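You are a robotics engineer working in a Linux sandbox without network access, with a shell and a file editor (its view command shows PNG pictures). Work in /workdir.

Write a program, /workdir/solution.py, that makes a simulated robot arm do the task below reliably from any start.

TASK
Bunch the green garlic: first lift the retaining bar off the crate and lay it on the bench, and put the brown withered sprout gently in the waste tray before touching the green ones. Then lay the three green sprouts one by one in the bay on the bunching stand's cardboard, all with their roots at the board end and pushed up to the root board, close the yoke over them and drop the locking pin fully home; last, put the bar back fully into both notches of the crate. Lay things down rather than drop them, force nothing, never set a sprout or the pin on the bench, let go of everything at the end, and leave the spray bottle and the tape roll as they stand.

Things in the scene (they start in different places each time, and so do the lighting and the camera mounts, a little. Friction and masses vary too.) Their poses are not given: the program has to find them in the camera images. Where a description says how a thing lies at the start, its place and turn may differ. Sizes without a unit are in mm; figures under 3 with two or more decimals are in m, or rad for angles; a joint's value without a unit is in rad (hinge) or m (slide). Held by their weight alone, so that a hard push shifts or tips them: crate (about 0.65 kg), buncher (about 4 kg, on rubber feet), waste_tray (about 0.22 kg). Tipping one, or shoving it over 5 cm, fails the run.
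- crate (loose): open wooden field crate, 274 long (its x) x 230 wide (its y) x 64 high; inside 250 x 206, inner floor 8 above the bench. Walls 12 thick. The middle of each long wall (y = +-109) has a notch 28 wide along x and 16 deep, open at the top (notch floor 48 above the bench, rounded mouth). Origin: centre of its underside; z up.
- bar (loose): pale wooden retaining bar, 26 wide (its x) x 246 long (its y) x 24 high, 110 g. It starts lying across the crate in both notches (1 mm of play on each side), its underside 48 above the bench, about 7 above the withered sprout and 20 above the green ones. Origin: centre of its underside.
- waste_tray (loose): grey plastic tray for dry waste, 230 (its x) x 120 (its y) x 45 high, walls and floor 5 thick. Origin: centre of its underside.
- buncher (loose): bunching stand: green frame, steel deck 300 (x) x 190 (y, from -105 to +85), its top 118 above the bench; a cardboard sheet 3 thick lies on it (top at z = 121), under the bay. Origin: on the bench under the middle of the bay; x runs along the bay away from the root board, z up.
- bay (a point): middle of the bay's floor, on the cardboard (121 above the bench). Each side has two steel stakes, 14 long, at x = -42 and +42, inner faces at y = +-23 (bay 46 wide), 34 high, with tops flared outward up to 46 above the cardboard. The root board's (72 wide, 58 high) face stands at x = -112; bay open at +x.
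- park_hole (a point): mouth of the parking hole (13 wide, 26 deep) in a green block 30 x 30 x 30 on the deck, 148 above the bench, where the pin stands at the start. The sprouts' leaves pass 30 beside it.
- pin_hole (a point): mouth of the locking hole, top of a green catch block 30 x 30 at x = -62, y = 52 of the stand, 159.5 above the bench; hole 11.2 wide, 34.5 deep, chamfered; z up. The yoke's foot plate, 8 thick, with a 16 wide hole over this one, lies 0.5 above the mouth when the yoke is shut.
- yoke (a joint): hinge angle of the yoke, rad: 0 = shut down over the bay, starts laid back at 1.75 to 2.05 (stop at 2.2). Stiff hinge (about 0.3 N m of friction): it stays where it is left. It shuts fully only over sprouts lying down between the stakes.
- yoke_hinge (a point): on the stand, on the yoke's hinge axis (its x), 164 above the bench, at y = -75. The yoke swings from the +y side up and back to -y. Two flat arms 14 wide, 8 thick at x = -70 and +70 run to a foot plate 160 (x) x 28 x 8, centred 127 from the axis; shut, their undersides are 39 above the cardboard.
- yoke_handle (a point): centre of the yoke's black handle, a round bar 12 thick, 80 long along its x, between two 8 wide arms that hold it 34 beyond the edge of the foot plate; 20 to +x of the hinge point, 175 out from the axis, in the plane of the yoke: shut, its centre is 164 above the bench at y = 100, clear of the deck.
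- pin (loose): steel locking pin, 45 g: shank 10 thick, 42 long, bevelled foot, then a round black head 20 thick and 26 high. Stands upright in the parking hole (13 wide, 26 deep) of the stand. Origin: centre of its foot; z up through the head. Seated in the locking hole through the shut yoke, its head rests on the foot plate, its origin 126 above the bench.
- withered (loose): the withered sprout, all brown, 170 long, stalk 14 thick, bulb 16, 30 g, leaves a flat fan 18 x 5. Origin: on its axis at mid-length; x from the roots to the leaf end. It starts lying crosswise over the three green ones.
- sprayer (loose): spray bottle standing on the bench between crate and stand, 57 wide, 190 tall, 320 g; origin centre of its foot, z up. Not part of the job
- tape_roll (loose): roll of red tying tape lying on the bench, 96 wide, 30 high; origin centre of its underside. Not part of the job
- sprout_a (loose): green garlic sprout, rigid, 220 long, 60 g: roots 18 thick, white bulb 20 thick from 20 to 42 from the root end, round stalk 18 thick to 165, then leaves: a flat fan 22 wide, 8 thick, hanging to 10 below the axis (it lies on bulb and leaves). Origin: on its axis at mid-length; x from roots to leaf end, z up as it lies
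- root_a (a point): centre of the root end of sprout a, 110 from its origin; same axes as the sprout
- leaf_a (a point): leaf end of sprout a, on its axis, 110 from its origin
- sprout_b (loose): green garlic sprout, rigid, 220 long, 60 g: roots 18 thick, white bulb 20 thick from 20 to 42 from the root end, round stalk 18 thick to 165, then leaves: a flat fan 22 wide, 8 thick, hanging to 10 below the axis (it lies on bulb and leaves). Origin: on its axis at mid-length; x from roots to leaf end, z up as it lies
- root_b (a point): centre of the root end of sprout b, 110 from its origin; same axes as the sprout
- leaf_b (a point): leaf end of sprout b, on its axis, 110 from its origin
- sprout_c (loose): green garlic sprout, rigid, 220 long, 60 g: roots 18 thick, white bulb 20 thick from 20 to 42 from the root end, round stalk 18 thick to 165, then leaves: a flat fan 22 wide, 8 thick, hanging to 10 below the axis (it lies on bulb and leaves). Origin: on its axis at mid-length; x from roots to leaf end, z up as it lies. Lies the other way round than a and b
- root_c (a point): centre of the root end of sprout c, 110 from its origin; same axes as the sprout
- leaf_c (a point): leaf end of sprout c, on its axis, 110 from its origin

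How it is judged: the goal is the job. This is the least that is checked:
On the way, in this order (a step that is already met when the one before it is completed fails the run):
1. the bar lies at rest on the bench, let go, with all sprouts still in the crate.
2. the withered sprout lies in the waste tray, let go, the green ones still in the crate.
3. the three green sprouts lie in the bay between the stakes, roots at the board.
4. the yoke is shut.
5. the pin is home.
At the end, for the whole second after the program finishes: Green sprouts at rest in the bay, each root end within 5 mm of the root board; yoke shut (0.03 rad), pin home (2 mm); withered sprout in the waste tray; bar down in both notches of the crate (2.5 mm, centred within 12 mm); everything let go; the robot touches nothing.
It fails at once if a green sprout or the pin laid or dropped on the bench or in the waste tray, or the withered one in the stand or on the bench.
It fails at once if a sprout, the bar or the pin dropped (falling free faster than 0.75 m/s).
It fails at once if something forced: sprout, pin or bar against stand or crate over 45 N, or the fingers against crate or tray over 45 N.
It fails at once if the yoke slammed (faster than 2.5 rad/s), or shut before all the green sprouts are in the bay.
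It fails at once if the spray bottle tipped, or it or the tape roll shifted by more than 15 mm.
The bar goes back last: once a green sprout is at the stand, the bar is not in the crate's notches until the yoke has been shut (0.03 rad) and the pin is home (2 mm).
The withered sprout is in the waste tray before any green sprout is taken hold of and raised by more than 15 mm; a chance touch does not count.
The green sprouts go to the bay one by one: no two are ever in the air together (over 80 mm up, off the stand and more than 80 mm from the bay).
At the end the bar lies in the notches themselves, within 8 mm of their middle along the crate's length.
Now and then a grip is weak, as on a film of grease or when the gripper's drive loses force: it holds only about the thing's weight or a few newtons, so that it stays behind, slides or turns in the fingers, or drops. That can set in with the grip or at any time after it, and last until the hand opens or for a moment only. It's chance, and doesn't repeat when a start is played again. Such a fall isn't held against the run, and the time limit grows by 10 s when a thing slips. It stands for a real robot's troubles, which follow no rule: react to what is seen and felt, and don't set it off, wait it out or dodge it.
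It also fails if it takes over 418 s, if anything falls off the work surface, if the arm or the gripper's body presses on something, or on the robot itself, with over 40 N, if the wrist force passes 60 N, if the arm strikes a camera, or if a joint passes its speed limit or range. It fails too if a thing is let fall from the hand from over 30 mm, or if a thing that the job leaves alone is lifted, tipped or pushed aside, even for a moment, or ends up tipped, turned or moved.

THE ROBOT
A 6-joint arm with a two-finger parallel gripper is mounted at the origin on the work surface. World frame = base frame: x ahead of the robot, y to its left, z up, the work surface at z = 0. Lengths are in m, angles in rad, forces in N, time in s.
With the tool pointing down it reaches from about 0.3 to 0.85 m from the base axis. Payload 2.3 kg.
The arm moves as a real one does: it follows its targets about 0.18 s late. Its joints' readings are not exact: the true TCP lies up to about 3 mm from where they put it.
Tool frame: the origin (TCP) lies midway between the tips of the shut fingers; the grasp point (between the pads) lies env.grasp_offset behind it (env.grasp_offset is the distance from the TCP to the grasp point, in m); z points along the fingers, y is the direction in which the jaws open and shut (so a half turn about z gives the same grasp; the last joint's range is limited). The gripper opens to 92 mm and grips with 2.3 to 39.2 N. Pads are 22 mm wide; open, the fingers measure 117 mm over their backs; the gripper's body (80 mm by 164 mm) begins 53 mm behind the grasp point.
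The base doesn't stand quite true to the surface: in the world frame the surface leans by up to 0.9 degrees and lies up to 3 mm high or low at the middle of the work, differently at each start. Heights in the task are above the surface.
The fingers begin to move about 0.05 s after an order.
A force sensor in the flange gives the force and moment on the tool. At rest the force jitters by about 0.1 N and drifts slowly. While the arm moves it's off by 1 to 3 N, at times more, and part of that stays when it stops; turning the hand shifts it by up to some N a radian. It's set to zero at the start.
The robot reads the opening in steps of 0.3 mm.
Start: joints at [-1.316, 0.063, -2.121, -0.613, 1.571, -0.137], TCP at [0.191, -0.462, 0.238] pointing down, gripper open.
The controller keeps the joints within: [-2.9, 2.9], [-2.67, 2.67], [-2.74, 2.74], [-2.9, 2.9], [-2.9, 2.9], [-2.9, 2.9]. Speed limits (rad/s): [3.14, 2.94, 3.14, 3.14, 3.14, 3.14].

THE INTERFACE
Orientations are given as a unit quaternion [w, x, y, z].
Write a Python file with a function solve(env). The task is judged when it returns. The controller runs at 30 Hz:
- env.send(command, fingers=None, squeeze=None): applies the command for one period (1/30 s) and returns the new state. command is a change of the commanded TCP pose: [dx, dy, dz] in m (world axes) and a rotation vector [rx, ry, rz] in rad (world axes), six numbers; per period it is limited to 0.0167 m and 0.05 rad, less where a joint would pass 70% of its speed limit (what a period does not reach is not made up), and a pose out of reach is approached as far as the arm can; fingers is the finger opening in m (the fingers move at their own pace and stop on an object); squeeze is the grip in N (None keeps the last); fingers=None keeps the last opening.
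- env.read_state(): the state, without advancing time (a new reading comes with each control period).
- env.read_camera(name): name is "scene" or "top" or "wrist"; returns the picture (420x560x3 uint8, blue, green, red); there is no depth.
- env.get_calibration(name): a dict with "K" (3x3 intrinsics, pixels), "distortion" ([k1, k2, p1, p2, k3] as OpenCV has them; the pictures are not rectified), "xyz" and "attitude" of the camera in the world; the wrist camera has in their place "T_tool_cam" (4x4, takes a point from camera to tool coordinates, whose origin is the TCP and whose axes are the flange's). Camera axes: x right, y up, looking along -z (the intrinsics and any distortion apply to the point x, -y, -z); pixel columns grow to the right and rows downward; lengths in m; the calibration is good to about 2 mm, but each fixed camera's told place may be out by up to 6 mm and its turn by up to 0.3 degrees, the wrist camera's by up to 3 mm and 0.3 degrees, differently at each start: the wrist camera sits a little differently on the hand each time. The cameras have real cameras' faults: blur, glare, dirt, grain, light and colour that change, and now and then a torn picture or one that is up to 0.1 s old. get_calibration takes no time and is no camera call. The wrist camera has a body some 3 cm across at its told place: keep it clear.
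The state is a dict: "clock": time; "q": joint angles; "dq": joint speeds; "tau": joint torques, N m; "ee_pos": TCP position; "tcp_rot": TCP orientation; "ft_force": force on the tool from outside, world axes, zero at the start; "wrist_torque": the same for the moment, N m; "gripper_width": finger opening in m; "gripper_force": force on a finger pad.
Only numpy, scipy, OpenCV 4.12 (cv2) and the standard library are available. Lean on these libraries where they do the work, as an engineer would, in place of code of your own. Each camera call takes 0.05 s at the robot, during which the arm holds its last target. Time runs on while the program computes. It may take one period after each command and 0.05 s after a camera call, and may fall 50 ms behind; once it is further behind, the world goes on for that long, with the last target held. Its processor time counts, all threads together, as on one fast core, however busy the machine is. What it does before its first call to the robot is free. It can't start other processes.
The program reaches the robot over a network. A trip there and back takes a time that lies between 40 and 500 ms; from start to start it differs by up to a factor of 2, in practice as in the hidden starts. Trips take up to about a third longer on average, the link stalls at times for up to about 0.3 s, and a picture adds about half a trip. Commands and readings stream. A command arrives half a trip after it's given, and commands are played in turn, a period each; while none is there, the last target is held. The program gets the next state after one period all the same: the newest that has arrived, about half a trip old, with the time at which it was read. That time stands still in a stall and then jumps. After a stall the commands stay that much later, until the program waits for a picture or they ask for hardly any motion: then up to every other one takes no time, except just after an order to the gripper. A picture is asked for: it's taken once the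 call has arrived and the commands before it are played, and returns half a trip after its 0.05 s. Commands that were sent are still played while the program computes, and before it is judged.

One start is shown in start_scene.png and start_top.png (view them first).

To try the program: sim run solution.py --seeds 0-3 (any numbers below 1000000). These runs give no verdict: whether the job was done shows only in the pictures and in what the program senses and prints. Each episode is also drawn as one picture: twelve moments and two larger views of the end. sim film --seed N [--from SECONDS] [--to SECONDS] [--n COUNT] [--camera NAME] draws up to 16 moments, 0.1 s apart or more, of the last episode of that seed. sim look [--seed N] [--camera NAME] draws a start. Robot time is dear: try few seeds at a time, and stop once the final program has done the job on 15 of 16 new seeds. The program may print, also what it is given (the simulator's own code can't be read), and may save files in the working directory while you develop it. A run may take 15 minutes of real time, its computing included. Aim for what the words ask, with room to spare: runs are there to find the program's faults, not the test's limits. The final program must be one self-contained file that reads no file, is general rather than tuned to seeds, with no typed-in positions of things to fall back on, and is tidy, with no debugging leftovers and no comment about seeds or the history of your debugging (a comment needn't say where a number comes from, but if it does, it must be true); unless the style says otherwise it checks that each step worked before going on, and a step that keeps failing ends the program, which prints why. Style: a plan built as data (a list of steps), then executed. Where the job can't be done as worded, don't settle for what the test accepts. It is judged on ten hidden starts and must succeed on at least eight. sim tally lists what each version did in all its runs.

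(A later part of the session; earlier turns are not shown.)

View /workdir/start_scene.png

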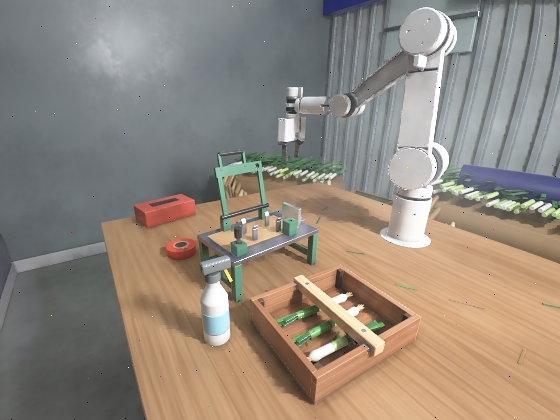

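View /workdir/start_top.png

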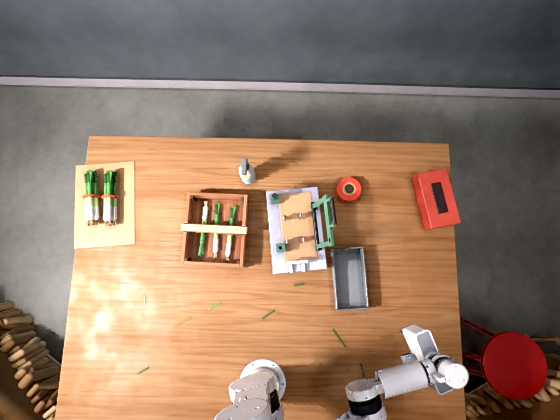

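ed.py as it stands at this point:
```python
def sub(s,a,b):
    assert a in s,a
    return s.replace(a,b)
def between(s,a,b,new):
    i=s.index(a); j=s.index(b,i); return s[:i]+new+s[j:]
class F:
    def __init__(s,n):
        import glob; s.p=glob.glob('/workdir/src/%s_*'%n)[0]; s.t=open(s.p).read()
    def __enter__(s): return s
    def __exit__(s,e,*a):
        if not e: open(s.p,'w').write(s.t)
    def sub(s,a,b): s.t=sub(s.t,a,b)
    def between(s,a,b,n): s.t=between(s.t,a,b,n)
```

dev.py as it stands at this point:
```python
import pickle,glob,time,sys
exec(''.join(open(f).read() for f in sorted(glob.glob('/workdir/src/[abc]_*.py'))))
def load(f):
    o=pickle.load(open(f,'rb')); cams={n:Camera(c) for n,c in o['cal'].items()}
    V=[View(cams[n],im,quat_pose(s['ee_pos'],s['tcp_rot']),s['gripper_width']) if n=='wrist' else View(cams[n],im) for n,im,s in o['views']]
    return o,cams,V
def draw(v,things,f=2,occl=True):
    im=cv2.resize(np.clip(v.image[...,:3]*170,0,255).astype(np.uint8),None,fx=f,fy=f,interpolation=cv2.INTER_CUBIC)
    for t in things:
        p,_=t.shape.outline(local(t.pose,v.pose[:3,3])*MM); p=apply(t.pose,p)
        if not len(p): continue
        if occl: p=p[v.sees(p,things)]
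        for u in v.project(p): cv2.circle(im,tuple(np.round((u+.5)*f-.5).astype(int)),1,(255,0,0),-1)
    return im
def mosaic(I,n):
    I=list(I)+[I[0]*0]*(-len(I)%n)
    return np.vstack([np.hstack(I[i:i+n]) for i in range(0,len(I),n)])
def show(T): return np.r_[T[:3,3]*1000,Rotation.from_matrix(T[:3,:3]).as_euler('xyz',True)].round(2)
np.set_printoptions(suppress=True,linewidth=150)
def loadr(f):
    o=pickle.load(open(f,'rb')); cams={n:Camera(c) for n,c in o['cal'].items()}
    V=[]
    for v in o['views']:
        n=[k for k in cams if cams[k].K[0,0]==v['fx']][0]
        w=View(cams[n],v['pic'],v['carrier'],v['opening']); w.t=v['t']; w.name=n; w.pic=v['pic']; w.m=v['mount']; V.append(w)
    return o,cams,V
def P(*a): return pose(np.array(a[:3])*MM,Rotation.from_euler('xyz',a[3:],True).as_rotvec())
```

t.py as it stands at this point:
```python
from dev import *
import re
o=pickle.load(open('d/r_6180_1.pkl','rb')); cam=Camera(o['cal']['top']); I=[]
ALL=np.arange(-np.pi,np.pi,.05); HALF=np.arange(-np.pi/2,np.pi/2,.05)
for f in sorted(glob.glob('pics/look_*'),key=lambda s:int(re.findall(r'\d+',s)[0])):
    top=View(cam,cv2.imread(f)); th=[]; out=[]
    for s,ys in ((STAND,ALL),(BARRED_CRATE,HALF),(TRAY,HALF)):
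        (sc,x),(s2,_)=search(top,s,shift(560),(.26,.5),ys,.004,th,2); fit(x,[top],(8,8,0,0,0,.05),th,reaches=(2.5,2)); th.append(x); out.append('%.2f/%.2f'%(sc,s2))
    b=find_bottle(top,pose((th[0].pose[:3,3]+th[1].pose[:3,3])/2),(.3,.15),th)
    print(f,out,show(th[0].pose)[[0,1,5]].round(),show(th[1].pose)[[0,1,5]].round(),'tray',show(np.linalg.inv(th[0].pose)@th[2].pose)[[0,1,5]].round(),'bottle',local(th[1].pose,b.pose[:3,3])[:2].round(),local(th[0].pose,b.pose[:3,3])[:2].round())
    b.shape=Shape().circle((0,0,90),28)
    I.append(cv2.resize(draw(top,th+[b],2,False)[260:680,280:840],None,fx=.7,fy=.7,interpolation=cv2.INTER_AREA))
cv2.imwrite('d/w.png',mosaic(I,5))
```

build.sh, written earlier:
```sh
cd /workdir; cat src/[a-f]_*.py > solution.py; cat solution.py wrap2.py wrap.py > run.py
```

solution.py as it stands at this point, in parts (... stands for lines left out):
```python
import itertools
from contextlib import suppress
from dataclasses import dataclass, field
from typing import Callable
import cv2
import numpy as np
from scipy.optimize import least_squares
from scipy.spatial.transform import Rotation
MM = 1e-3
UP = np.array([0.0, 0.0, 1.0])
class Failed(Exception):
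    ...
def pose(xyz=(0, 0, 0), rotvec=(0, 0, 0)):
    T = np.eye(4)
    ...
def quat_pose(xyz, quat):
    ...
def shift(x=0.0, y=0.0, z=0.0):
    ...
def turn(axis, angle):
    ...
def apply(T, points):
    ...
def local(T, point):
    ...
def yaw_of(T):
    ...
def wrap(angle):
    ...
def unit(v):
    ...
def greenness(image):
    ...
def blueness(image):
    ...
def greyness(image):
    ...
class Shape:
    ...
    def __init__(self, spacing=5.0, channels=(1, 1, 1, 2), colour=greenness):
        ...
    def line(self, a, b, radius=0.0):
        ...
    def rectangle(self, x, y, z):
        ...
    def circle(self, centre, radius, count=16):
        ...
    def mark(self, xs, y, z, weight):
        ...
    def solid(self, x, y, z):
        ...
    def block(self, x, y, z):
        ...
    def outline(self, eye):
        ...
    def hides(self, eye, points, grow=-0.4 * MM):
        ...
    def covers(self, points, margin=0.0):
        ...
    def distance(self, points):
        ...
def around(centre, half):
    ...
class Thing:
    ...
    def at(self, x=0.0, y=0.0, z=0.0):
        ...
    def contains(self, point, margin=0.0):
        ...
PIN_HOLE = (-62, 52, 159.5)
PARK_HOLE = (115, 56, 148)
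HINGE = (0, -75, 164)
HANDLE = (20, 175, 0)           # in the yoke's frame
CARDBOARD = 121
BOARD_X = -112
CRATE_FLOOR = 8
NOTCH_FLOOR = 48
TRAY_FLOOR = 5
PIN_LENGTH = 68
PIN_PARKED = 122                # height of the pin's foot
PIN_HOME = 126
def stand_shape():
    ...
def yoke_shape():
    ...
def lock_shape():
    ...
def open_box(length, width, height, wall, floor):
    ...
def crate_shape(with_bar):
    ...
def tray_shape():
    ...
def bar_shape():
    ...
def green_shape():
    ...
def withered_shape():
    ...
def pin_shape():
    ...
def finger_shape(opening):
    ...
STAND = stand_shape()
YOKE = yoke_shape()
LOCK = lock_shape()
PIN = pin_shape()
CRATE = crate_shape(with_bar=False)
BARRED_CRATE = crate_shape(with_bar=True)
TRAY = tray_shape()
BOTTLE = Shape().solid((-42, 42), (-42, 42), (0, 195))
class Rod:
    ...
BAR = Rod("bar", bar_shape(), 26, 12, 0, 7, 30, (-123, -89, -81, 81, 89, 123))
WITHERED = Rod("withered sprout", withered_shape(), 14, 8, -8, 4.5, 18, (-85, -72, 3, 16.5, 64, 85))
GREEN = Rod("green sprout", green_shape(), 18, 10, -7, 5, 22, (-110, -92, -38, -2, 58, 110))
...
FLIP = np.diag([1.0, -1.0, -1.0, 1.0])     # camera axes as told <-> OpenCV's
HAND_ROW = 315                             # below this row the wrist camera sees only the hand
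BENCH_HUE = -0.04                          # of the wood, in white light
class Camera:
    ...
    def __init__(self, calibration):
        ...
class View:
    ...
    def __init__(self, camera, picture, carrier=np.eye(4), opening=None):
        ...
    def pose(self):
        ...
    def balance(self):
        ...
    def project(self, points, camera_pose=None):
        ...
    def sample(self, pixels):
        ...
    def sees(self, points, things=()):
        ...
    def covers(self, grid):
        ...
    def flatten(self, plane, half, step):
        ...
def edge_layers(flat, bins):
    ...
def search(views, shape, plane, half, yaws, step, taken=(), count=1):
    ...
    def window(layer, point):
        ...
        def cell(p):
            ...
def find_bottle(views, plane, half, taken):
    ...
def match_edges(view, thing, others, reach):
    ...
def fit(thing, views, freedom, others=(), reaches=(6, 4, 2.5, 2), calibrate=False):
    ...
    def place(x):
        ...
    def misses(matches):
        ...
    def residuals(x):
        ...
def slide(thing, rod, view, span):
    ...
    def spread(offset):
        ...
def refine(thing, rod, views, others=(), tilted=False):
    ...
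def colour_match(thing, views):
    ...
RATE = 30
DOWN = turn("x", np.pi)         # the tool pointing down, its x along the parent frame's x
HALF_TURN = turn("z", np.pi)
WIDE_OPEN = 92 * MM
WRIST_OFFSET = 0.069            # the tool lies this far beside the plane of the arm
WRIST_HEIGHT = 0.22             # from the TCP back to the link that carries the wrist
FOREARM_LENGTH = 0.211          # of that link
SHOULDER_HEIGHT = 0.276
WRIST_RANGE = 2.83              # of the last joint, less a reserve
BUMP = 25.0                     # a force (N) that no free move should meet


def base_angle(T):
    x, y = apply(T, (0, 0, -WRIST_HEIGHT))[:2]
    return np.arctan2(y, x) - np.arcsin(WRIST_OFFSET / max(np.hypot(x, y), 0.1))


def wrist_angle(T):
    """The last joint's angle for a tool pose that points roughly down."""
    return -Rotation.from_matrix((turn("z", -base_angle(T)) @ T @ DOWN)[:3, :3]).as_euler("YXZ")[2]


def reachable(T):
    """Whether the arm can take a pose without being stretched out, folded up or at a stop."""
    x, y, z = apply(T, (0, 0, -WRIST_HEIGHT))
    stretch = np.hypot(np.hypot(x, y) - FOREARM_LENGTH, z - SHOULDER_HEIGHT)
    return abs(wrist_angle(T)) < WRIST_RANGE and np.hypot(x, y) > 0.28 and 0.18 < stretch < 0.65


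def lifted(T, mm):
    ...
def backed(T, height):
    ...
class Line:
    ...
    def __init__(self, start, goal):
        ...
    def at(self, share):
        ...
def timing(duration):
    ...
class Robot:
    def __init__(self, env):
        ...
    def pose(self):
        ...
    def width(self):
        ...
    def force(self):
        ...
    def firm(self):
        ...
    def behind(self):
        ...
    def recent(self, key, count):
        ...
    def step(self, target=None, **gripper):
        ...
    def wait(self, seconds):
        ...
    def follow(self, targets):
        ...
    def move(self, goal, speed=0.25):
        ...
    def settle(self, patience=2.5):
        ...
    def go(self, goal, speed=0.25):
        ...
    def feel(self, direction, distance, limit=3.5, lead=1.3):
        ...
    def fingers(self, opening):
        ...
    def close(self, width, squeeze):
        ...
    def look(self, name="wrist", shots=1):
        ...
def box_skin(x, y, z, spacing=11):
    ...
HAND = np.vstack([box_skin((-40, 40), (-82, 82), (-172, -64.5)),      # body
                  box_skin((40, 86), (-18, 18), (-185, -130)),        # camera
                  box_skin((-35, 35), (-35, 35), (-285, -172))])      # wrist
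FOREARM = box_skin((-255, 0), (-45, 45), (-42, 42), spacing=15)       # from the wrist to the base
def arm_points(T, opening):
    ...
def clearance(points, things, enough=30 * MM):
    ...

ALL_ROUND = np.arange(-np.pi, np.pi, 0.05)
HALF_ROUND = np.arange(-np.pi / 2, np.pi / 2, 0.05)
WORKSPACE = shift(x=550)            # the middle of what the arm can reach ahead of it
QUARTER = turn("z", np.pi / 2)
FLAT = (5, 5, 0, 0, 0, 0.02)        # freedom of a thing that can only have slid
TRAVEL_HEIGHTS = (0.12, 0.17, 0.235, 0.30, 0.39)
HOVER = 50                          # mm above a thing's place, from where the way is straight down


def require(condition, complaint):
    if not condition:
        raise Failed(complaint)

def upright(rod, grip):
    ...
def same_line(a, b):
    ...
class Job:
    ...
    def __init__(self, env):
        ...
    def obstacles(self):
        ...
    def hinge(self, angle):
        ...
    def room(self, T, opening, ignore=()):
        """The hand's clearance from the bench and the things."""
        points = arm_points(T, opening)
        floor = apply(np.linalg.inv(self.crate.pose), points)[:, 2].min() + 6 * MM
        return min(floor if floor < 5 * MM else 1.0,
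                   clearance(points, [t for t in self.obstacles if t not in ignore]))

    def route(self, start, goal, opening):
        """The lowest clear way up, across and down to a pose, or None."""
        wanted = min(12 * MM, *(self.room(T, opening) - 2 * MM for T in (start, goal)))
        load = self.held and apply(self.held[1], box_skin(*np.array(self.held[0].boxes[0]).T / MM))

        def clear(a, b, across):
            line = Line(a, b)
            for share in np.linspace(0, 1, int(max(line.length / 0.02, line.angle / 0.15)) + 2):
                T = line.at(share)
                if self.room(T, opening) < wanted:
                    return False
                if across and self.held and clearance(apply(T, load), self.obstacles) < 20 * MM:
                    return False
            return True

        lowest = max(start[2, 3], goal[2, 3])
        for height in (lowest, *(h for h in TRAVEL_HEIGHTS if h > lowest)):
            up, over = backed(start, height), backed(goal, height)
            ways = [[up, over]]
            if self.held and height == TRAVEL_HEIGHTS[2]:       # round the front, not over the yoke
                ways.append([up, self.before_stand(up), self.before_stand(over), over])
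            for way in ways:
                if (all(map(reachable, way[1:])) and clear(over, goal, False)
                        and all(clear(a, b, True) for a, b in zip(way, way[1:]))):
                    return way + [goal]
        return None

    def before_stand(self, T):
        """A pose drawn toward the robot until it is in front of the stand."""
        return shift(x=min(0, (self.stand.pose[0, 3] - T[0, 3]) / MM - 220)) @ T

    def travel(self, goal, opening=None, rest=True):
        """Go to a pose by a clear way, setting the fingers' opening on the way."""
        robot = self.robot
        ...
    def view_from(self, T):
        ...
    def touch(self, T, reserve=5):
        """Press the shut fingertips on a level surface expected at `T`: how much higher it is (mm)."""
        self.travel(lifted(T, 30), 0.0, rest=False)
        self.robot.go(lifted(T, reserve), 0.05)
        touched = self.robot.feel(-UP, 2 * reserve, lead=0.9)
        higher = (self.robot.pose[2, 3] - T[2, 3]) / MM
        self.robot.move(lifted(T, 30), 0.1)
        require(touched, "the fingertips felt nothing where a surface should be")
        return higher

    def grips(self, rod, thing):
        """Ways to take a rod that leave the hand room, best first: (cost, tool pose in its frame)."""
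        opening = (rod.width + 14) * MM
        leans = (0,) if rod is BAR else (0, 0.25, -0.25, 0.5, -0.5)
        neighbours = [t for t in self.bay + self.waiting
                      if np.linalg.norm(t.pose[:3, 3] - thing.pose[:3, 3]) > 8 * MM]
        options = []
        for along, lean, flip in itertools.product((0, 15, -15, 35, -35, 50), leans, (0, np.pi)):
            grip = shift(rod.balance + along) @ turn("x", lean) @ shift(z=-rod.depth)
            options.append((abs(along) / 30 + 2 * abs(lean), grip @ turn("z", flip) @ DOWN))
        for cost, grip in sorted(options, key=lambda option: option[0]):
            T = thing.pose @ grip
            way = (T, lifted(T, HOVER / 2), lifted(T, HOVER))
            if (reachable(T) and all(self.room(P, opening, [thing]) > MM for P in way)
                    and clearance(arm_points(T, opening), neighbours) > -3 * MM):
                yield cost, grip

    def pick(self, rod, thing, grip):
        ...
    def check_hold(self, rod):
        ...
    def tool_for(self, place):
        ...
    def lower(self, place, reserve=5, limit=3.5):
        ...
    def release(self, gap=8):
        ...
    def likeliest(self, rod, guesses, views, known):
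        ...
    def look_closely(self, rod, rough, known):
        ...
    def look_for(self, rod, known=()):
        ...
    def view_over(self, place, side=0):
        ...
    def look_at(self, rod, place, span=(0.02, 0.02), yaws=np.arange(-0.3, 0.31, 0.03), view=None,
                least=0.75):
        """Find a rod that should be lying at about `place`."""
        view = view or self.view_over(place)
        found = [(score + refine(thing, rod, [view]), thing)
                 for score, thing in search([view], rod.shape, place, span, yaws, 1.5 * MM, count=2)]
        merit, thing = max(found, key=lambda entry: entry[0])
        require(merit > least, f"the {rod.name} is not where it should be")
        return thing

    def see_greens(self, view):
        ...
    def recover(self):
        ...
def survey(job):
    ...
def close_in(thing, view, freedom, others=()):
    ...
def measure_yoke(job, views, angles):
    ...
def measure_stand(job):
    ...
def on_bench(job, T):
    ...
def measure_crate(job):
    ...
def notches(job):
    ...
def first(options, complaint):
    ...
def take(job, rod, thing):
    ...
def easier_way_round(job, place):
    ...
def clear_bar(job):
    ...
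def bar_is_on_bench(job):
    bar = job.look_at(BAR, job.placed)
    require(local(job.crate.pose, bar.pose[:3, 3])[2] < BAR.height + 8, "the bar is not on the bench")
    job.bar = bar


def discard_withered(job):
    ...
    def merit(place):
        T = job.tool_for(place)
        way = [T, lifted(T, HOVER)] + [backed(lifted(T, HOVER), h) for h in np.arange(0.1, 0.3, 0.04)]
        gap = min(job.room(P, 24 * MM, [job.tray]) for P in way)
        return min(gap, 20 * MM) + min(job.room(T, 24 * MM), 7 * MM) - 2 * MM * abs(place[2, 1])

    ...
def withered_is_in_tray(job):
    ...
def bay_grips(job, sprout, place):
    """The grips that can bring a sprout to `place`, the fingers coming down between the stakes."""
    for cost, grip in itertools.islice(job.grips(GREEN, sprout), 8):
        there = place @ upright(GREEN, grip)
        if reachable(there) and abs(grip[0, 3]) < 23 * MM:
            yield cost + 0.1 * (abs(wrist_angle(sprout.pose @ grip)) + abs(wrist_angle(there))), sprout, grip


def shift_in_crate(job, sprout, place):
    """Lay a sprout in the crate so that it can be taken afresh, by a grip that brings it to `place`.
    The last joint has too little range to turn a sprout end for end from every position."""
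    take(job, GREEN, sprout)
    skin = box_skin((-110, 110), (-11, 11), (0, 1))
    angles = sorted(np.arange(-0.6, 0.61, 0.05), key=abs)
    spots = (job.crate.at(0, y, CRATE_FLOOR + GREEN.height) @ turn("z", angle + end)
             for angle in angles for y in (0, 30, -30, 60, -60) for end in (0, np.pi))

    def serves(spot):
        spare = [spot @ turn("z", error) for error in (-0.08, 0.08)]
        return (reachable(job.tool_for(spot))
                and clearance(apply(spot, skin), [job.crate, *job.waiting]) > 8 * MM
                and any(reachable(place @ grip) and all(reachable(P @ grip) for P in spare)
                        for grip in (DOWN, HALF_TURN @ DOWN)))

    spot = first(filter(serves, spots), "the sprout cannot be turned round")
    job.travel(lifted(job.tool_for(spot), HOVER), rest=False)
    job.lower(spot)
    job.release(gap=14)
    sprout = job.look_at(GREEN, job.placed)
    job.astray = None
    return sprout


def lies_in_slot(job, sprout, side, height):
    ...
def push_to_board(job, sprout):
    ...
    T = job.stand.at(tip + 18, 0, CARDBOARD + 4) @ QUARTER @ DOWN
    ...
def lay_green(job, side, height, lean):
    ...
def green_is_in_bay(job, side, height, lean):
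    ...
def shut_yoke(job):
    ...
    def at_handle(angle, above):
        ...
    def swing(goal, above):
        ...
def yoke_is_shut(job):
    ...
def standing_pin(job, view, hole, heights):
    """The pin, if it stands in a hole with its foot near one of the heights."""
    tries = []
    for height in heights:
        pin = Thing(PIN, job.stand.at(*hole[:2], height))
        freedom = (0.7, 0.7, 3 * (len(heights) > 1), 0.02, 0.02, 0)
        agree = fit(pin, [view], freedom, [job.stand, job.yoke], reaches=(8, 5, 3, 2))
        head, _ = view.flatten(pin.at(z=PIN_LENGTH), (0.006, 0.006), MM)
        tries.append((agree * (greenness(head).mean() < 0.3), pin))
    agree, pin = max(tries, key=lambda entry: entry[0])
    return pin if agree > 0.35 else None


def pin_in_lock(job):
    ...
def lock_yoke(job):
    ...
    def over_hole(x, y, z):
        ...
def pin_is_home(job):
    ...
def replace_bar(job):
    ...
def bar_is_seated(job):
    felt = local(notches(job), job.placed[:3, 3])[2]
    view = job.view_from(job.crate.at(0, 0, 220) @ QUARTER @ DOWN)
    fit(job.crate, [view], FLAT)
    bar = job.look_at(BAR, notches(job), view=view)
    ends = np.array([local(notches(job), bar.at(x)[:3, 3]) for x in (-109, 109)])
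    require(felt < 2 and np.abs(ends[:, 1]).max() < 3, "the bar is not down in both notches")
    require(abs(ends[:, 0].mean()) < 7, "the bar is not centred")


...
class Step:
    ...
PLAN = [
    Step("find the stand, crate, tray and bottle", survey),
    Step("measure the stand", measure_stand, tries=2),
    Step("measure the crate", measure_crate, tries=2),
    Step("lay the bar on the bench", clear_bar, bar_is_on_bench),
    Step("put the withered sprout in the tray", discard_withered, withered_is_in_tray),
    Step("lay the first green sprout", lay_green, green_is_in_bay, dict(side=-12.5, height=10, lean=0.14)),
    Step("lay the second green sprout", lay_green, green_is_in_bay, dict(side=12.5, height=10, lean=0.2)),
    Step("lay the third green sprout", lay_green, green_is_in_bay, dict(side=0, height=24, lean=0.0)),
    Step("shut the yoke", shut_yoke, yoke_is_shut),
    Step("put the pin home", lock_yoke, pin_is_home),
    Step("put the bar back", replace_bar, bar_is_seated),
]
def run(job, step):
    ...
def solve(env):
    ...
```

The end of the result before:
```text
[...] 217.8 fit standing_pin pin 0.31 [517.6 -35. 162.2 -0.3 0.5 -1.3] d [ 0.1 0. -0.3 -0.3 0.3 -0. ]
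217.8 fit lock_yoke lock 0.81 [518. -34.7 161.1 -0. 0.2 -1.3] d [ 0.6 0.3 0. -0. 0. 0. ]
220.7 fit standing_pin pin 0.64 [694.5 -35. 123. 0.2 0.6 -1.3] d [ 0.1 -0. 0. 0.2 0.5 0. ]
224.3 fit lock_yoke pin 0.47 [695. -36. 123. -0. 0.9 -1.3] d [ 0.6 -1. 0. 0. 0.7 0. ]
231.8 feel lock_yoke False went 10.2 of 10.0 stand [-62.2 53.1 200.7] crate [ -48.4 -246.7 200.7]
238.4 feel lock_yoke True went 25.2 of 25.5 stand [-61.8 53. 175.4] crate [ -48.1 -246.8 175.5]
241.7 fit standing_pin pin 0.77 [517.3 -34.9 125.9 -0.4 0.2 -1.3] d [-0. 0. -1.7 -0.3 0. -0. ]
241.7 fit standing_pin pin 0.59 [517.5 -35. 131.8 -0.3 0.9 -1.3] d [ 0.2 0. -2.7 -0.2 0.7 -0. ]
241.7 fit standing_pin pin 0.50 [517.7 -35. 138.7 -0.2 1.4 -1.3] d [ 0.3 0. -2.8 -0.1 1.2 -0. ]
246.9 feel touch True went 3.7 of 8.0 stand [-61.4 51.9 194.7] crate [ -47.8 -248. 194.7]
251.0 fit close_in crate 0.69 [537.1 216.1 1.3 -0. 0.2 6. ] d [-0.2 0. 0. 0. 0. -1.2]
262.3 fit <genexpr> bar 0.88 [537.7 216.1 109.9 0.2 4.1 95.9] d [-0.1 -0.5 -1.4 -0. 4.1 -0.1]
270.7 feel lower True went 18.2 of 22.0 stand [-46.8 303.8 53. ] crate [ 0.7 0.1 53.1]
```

```bash
cd /workdir; python3 - <<'E'
from ed import *
with F('d') as f:
    f.sub("WRIST_RANGE = 2.83              # of the last joint, less a reserve","WRIST_RANGE = 2.87              # of the last joint")
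    f.sub("def reachable(T):","def reachable(T, spare=0.0):")
    f.sub("    return abs(wrist_angle(T)) < WRIST_RANGE and np.hypot(x, y) > 0.28 and 0.18 < stretch < 0.65","    return abs(wrist_angle(T)) < WRIST_RANGE - spare and np.hypot(x, y) > 0.27 and 0.17 < stretch < 0.65")
with F('e') as f:
    f.sub("HOVER = 50 ","SPARE = 0.05                        # rad of the wrist's range that a choice of grip leaves unused\nHOVER = 50 ")
    f.between("    def route","    def before_stand",'''    def route(self, start, goal, opening):
        """The lowest clear way up, across and down to a pose, or None."""
        load = self.held and apply(self.held[1], box_skin(*np.array(self.held[0].boxes[0]).T / MM))

        def clear(a, b, gap, across):
            line = Line(a, b)
            for share in np.linspace(0, 1, int(max(line.length / 0.02, line.angle / 0.15)) + 2):
                T = line.at(share)
                if self.room(T, opening) < gap:
                    return False
                if across and self.held and clearance(apply(T, load), self.obstacles) < 20 * MM:
                    return False
            return True

        at_ends = min(self.room(T, opening) for T in (start, goal)) - 2 * MM
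        lowest = max(start[2, 3], goal[2, 3])
        heights = (lowest, *(h for h in TRAVEL_HEIGHTS if h > lowest))
        for gap, height in itertools.product((min(12 * MM, at_ends), min(0, at_ends)), heights):
            up, over = backed(start, height), backed(goal, height)
            ways = [[up, over]]
            if self.held and height == TRAVEL_HEIGHTS[2]:       # round the front, not over the yoke
                ways.append([up, self.before_stand(up), self.before_stand(over), over])
            for way in ways:
                if (all(map(reachable, way[1:])) and clear(over, goal, gap, False)
                        and all(clear(a, b, gap, True) for a, b in zip(way, way[1:]))):
                    return way + [goal]
        return None

''')
    f.sub('''            way = (T, lifted(T, HOVER / 2), lifted(T, HOVER))
            if (reachable(T) and all(self.room(P, opening, [thing]) > MM for P in way)
''','''            if (reachable(T, SPARE) and self.room_down_to(T, opening, [thing]) > MM
''')
    f.sub("    def route(self",'''    def room_down_to(self, T, opening, ignore=()):
        """The hand's least clearance on its way down to a pose."""
        hover = lifted(T, HOVER)
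        way = [T, lifted(T, HOVER / 2), *(backed(hover, hover[2, 3] + h) for h in np.arange(0, 0.22, 0.03))]
        return min(self.room(P, opening, ignore) for P in way)

    def route(self''')
    f.sub("least=0.75","least=0.65")
with F('f') as f:
    f.sub('''        way = [T, lifted(T, HOVER)] + [backed(lifted(T, HOVER), h) for h in np.arange(0.1, 0.3, 0.04)]
        gap = min(job.room(P, 24 * MM, [job.tray]) for P in way)
''','''        gap = job.room_down_to(T, 24 * MM, [job.tray])
''')
    f.sub("if reachable(there) and","if reachable(there, SPARE) and")
    f.between("        spare = [spot @","    spot = first(filter",'''        return (reachable(job.tool_for(spot), SPARE)
                and clearance(apply(spot, skin), [job.crate, *job.waiting]) > 8 * MM
                and any(reachable(place @ grip, 2 * SPARE) and reachable(spot @ grip, 3 * SPARE)
                        for grip in (DOWN, HALF_TURN @ DOWN)))

''')
    f.sub("sprout = job.look_at(GREEN, job.placed)","sprout = job.look_at(GREEN, spot)")
    f.sub('''    bar = job.look_at(BAR, job.placed)
    require(local(job.crate.pose, bar.pose[:3, 3])[2] < BAR.height + 8, "the bar is not on the bench")
    job.bar = bar
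''','''    x, y, z = local(job.crate.pose, job.placed[:3, 3])
    require(z < BAR.height + 12, "the bar is not down on the bench")
    yaw = yaw_of(np.linalg.inv(job.crate.pose) @ job.placed)
    job.bar = job.look_at(BAR, job.crate.at(x, y, BAR.height) @ turn("z", yaw), least=1.0)
''')
    f.sub('''        head, _ = view.flatten(pin.at(z=PIN_LENGTH), (0.006, 0.006), MM)
        tries.append((agree * (greenness(head).mean() < 0.3), pin))
''','''        rim = apply(pin.pose, Shape().circle((0, 0, PIN_LENGTH), 8).rows[None, :, :3])
        tries.append((agree * (greenness(view.sample(view.project(rim))).mean() < 0.25), pin))
''')
    f.sub('''    require(felt < 2 and np.abs(ends[:, 1]).max() < 3, "the bar is not down in both notches")
    require(abs(ends[:, 0].mean()) < 7, "the bar is not centred")
''','''    require(np.abs(ends[:, 1]).max() < 3, "the bar is not in both notches")
    require(abs(ends[:, 0].mean()) < 7, "the bar is not centred")
    higher = job.touch(notches(job) @ shift(z=BAR.height) @ DOWN, reserve=4)
    require(higher < 1.0, "the bar is not fully down")
    job.robot.go(lifted(job.robot.target, HOVER), 0.1)
''')
    f.sub("    felt = local(notches(job), job.placed[:3, 3])[2]\n","")
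with F('e') as f:
    f.sub('''        self.travel(lifted(T, 30), 0.0, rest=False)
''','''        T = min((T, T @ HALF_TURN), key=lambda P: abs(wrist_angle(P)))
        self.travel(lifted(T, 30), 0.0, rest=False)
''')
E
sh build.sh; cat > t.py <<'E'
from solution import *
import dev
for f,ts in (('9350_1',(220.1,223.1,244.3)),('2946_0',(218.8,221.8,242.2)),('7808_0',(217.8,220.7,241.7))):
    o,cams,V=dev.loadr(f'd/r_{f}.pkl'); N=[n for n in o['notes'] if not isinstance(n,str)]
    class J: pass
    j=J(); j.stand=Thing(STAND,[n for n in N if n[2]=='yoke'][-1][3]*1); Y=max([n for n in N if n[2]=='yoke' and n[0]>200],key=lambda n:n[4])[3]
    S=[n for n in N if n[2]=='stand'][-1][3]; S=S.copy(); S[2,3]+=Y[2,3]-(S@shift(*HINGE))[2,3]; j.stand=Thing(STAND,S); j.yoke=Thing(YOKE,Y)
    for t,h in zip(ts,(PIN_HOLE,PARK_HOLE,PIN_HOLE)):
        v=min(V,key=lambda v:abs(v.t-t)); v.camera.mount=v.m
        p=standing_pin(j,v,h,[122] if h is PARK_HOLE else np.arange(126,169,7)); print(f,t,p and local(S,p.pose[:3,3]).round(1))
E
python3 t.py
cat > inject.py <<'E'

# drops: {grip number: (seconds into the carry)}
_tr=Job.travel; _st=Robot.step; _I=dict(n=0,left=None,open=0)
_pk0=Job.pick
def _p(s,*a):
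    _pk0(s,*a); _I['n']+=1
    if _I['n'] in DROPS: _I['left']=DROPS[_I['n']]
Job.pick=_p
def _s(s,target=None,**g):
    if _I['left'] is not None and target is not None and _I['left'](_J[0],target):
        _I['left']=None; _I['open']=6; g=dict(fingers=s.width+.012); print('   DROP at %.1f'%s.state['clock'],local(_J[0].stand.pose,target[:3,3]).round())
    elif _I['open']:
        _I['open']-=1
        if not _I['open']: g=dict(fingers=0.0)
    _st(s,target,**g)
Robot.step=_s
def SY(y): return lambda j,T: local(j.stand.pose,T[:3,3])[1]<y
def CX(x): return lambda j,T: local(j.crate.pose,T[:3,3])[0]<x
def CXG(x): return lambda j,T: local(j.crate.pose,T[:3,3])[0]>x
def CY(y): return lambda j,T: local(j.crate.pose,T[:3,3])[1]<y
def Z(z): return lambda j,T: T[2,3]>z
E
(cat run.py inject.py; echo 'DROPS={1:CX(-60),3:SY(100),5:SY(230)}; PLAN[:]=PLAN[:6]') > run2.py; sim run run2.py --seeds 4-4
(cat run.py inject.py; echo 'DROPS={2:Z(.2),4:SY(90),6:Z(.18)}; PLAN[:]=PLAN[:7]') > run2.py; sim run run2.py --seeds 5-5
```

```text
9350_1 220.1 None
9350_1 223.1 [115.   56.1 122. ]
9350_1 244.3 [-61.9  51.9 125.7]
2946_0 218.8 None
2946_0 221.8 [114.9  56.  122. ]
2946_0 242.2 [-62.   51.8 125.6]
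7808_0 217.8 None
7808_0 220.7 [115.1  56.  122. ]
7808_0 241.7 [-62.   52.  124.3]
seed 4: ran (140.32 s, 11.61 s of it while the program computed)
  peaks (forces smoothed over 0.04 s; joint_speed as a share of its limit): {'wrist_N': 16.34, 'joint_speed': 0.47}
  printed:
       6.5 s  done: find the stand, crate, tray and bottle
      31.7 s  done: measure the stand
      45.1 s  done: measure the crate
       DROP at 49.9 [-26. 341. 100.]
      50.6 s  lay the bar on the bench, try 1: it slipped out of the fingers
      90.2 s  done: lay the bar on the bench
       DROP at 102.5 [-229.   95.  229.]
     103.2 s  put the withered sprout in the tray, try 1: it slipped out of the fingers
     110.6 s  put the withered sprout in the tray, try 2: there is no clear way for the hand
     118.9 s  put the withered sprout in the tray, try 3: there is no clear way for the hand
     127.2 s  put the withered sprout in the tray, try 4: there is no clear way for the hand
     135.3 s  put the withered sprout in the tray, try 5: there is no clear way for the hand
    Stopped: could not put the withered sprout in the tray: there is no clear way for the hand
    LOG d/r_2784_0.pkl
seed 4 drawn, picture: /workdir/pics/film_16_4.png
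1 run
seed 5: ran (227.43 s, 23.4 s of it while the program computed)
  peaks (forces smoothed over 0.04 s; joint_speed as a share of its limit): {'wrist_N': 15.47, 'joint_speed': 0.47}
  printed:
       6.5 s  done: find the stand, crate, tray and bottle
      32.3 s  done: measure the stand
      47.0 s  done: measure the crate
      62.9 s  done: lay the bar on the bench
      70.5 s  put the withered sprout in the tray, try 1: it slipped out of the fingers
       DROP at 87.9 [-19. 334. 205.]
      88.6 s  put the withered sprout in the tray, try 2: it slipped out of the fingers
     139.1 s  done: put the withered sprout in the tray
       DROP at 153.6 [ -5.  89. 235.]
     154.3 s  lay the first green sprout, try 1: it slipped out of the fingers
     169.3 s  lay the first green sprout, try 2: there is no room to take the green sprout
     187.3 s  lay the first green sprout, try 3: there is no room to take the green sprout
     204.9 s  lay the first green sprout, try 4: there is no room to take the green sprout
     222.2 s  lay the first green sprout, try 5: there is no room to take the green sprout
    Stopped: could not lay the first green sprout: there is no room to take the green sprout
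    LOG d/r_2391_0.pkl
seed 5 drawn, picture: /workdir/pics/film_17_5.png
1 run
```

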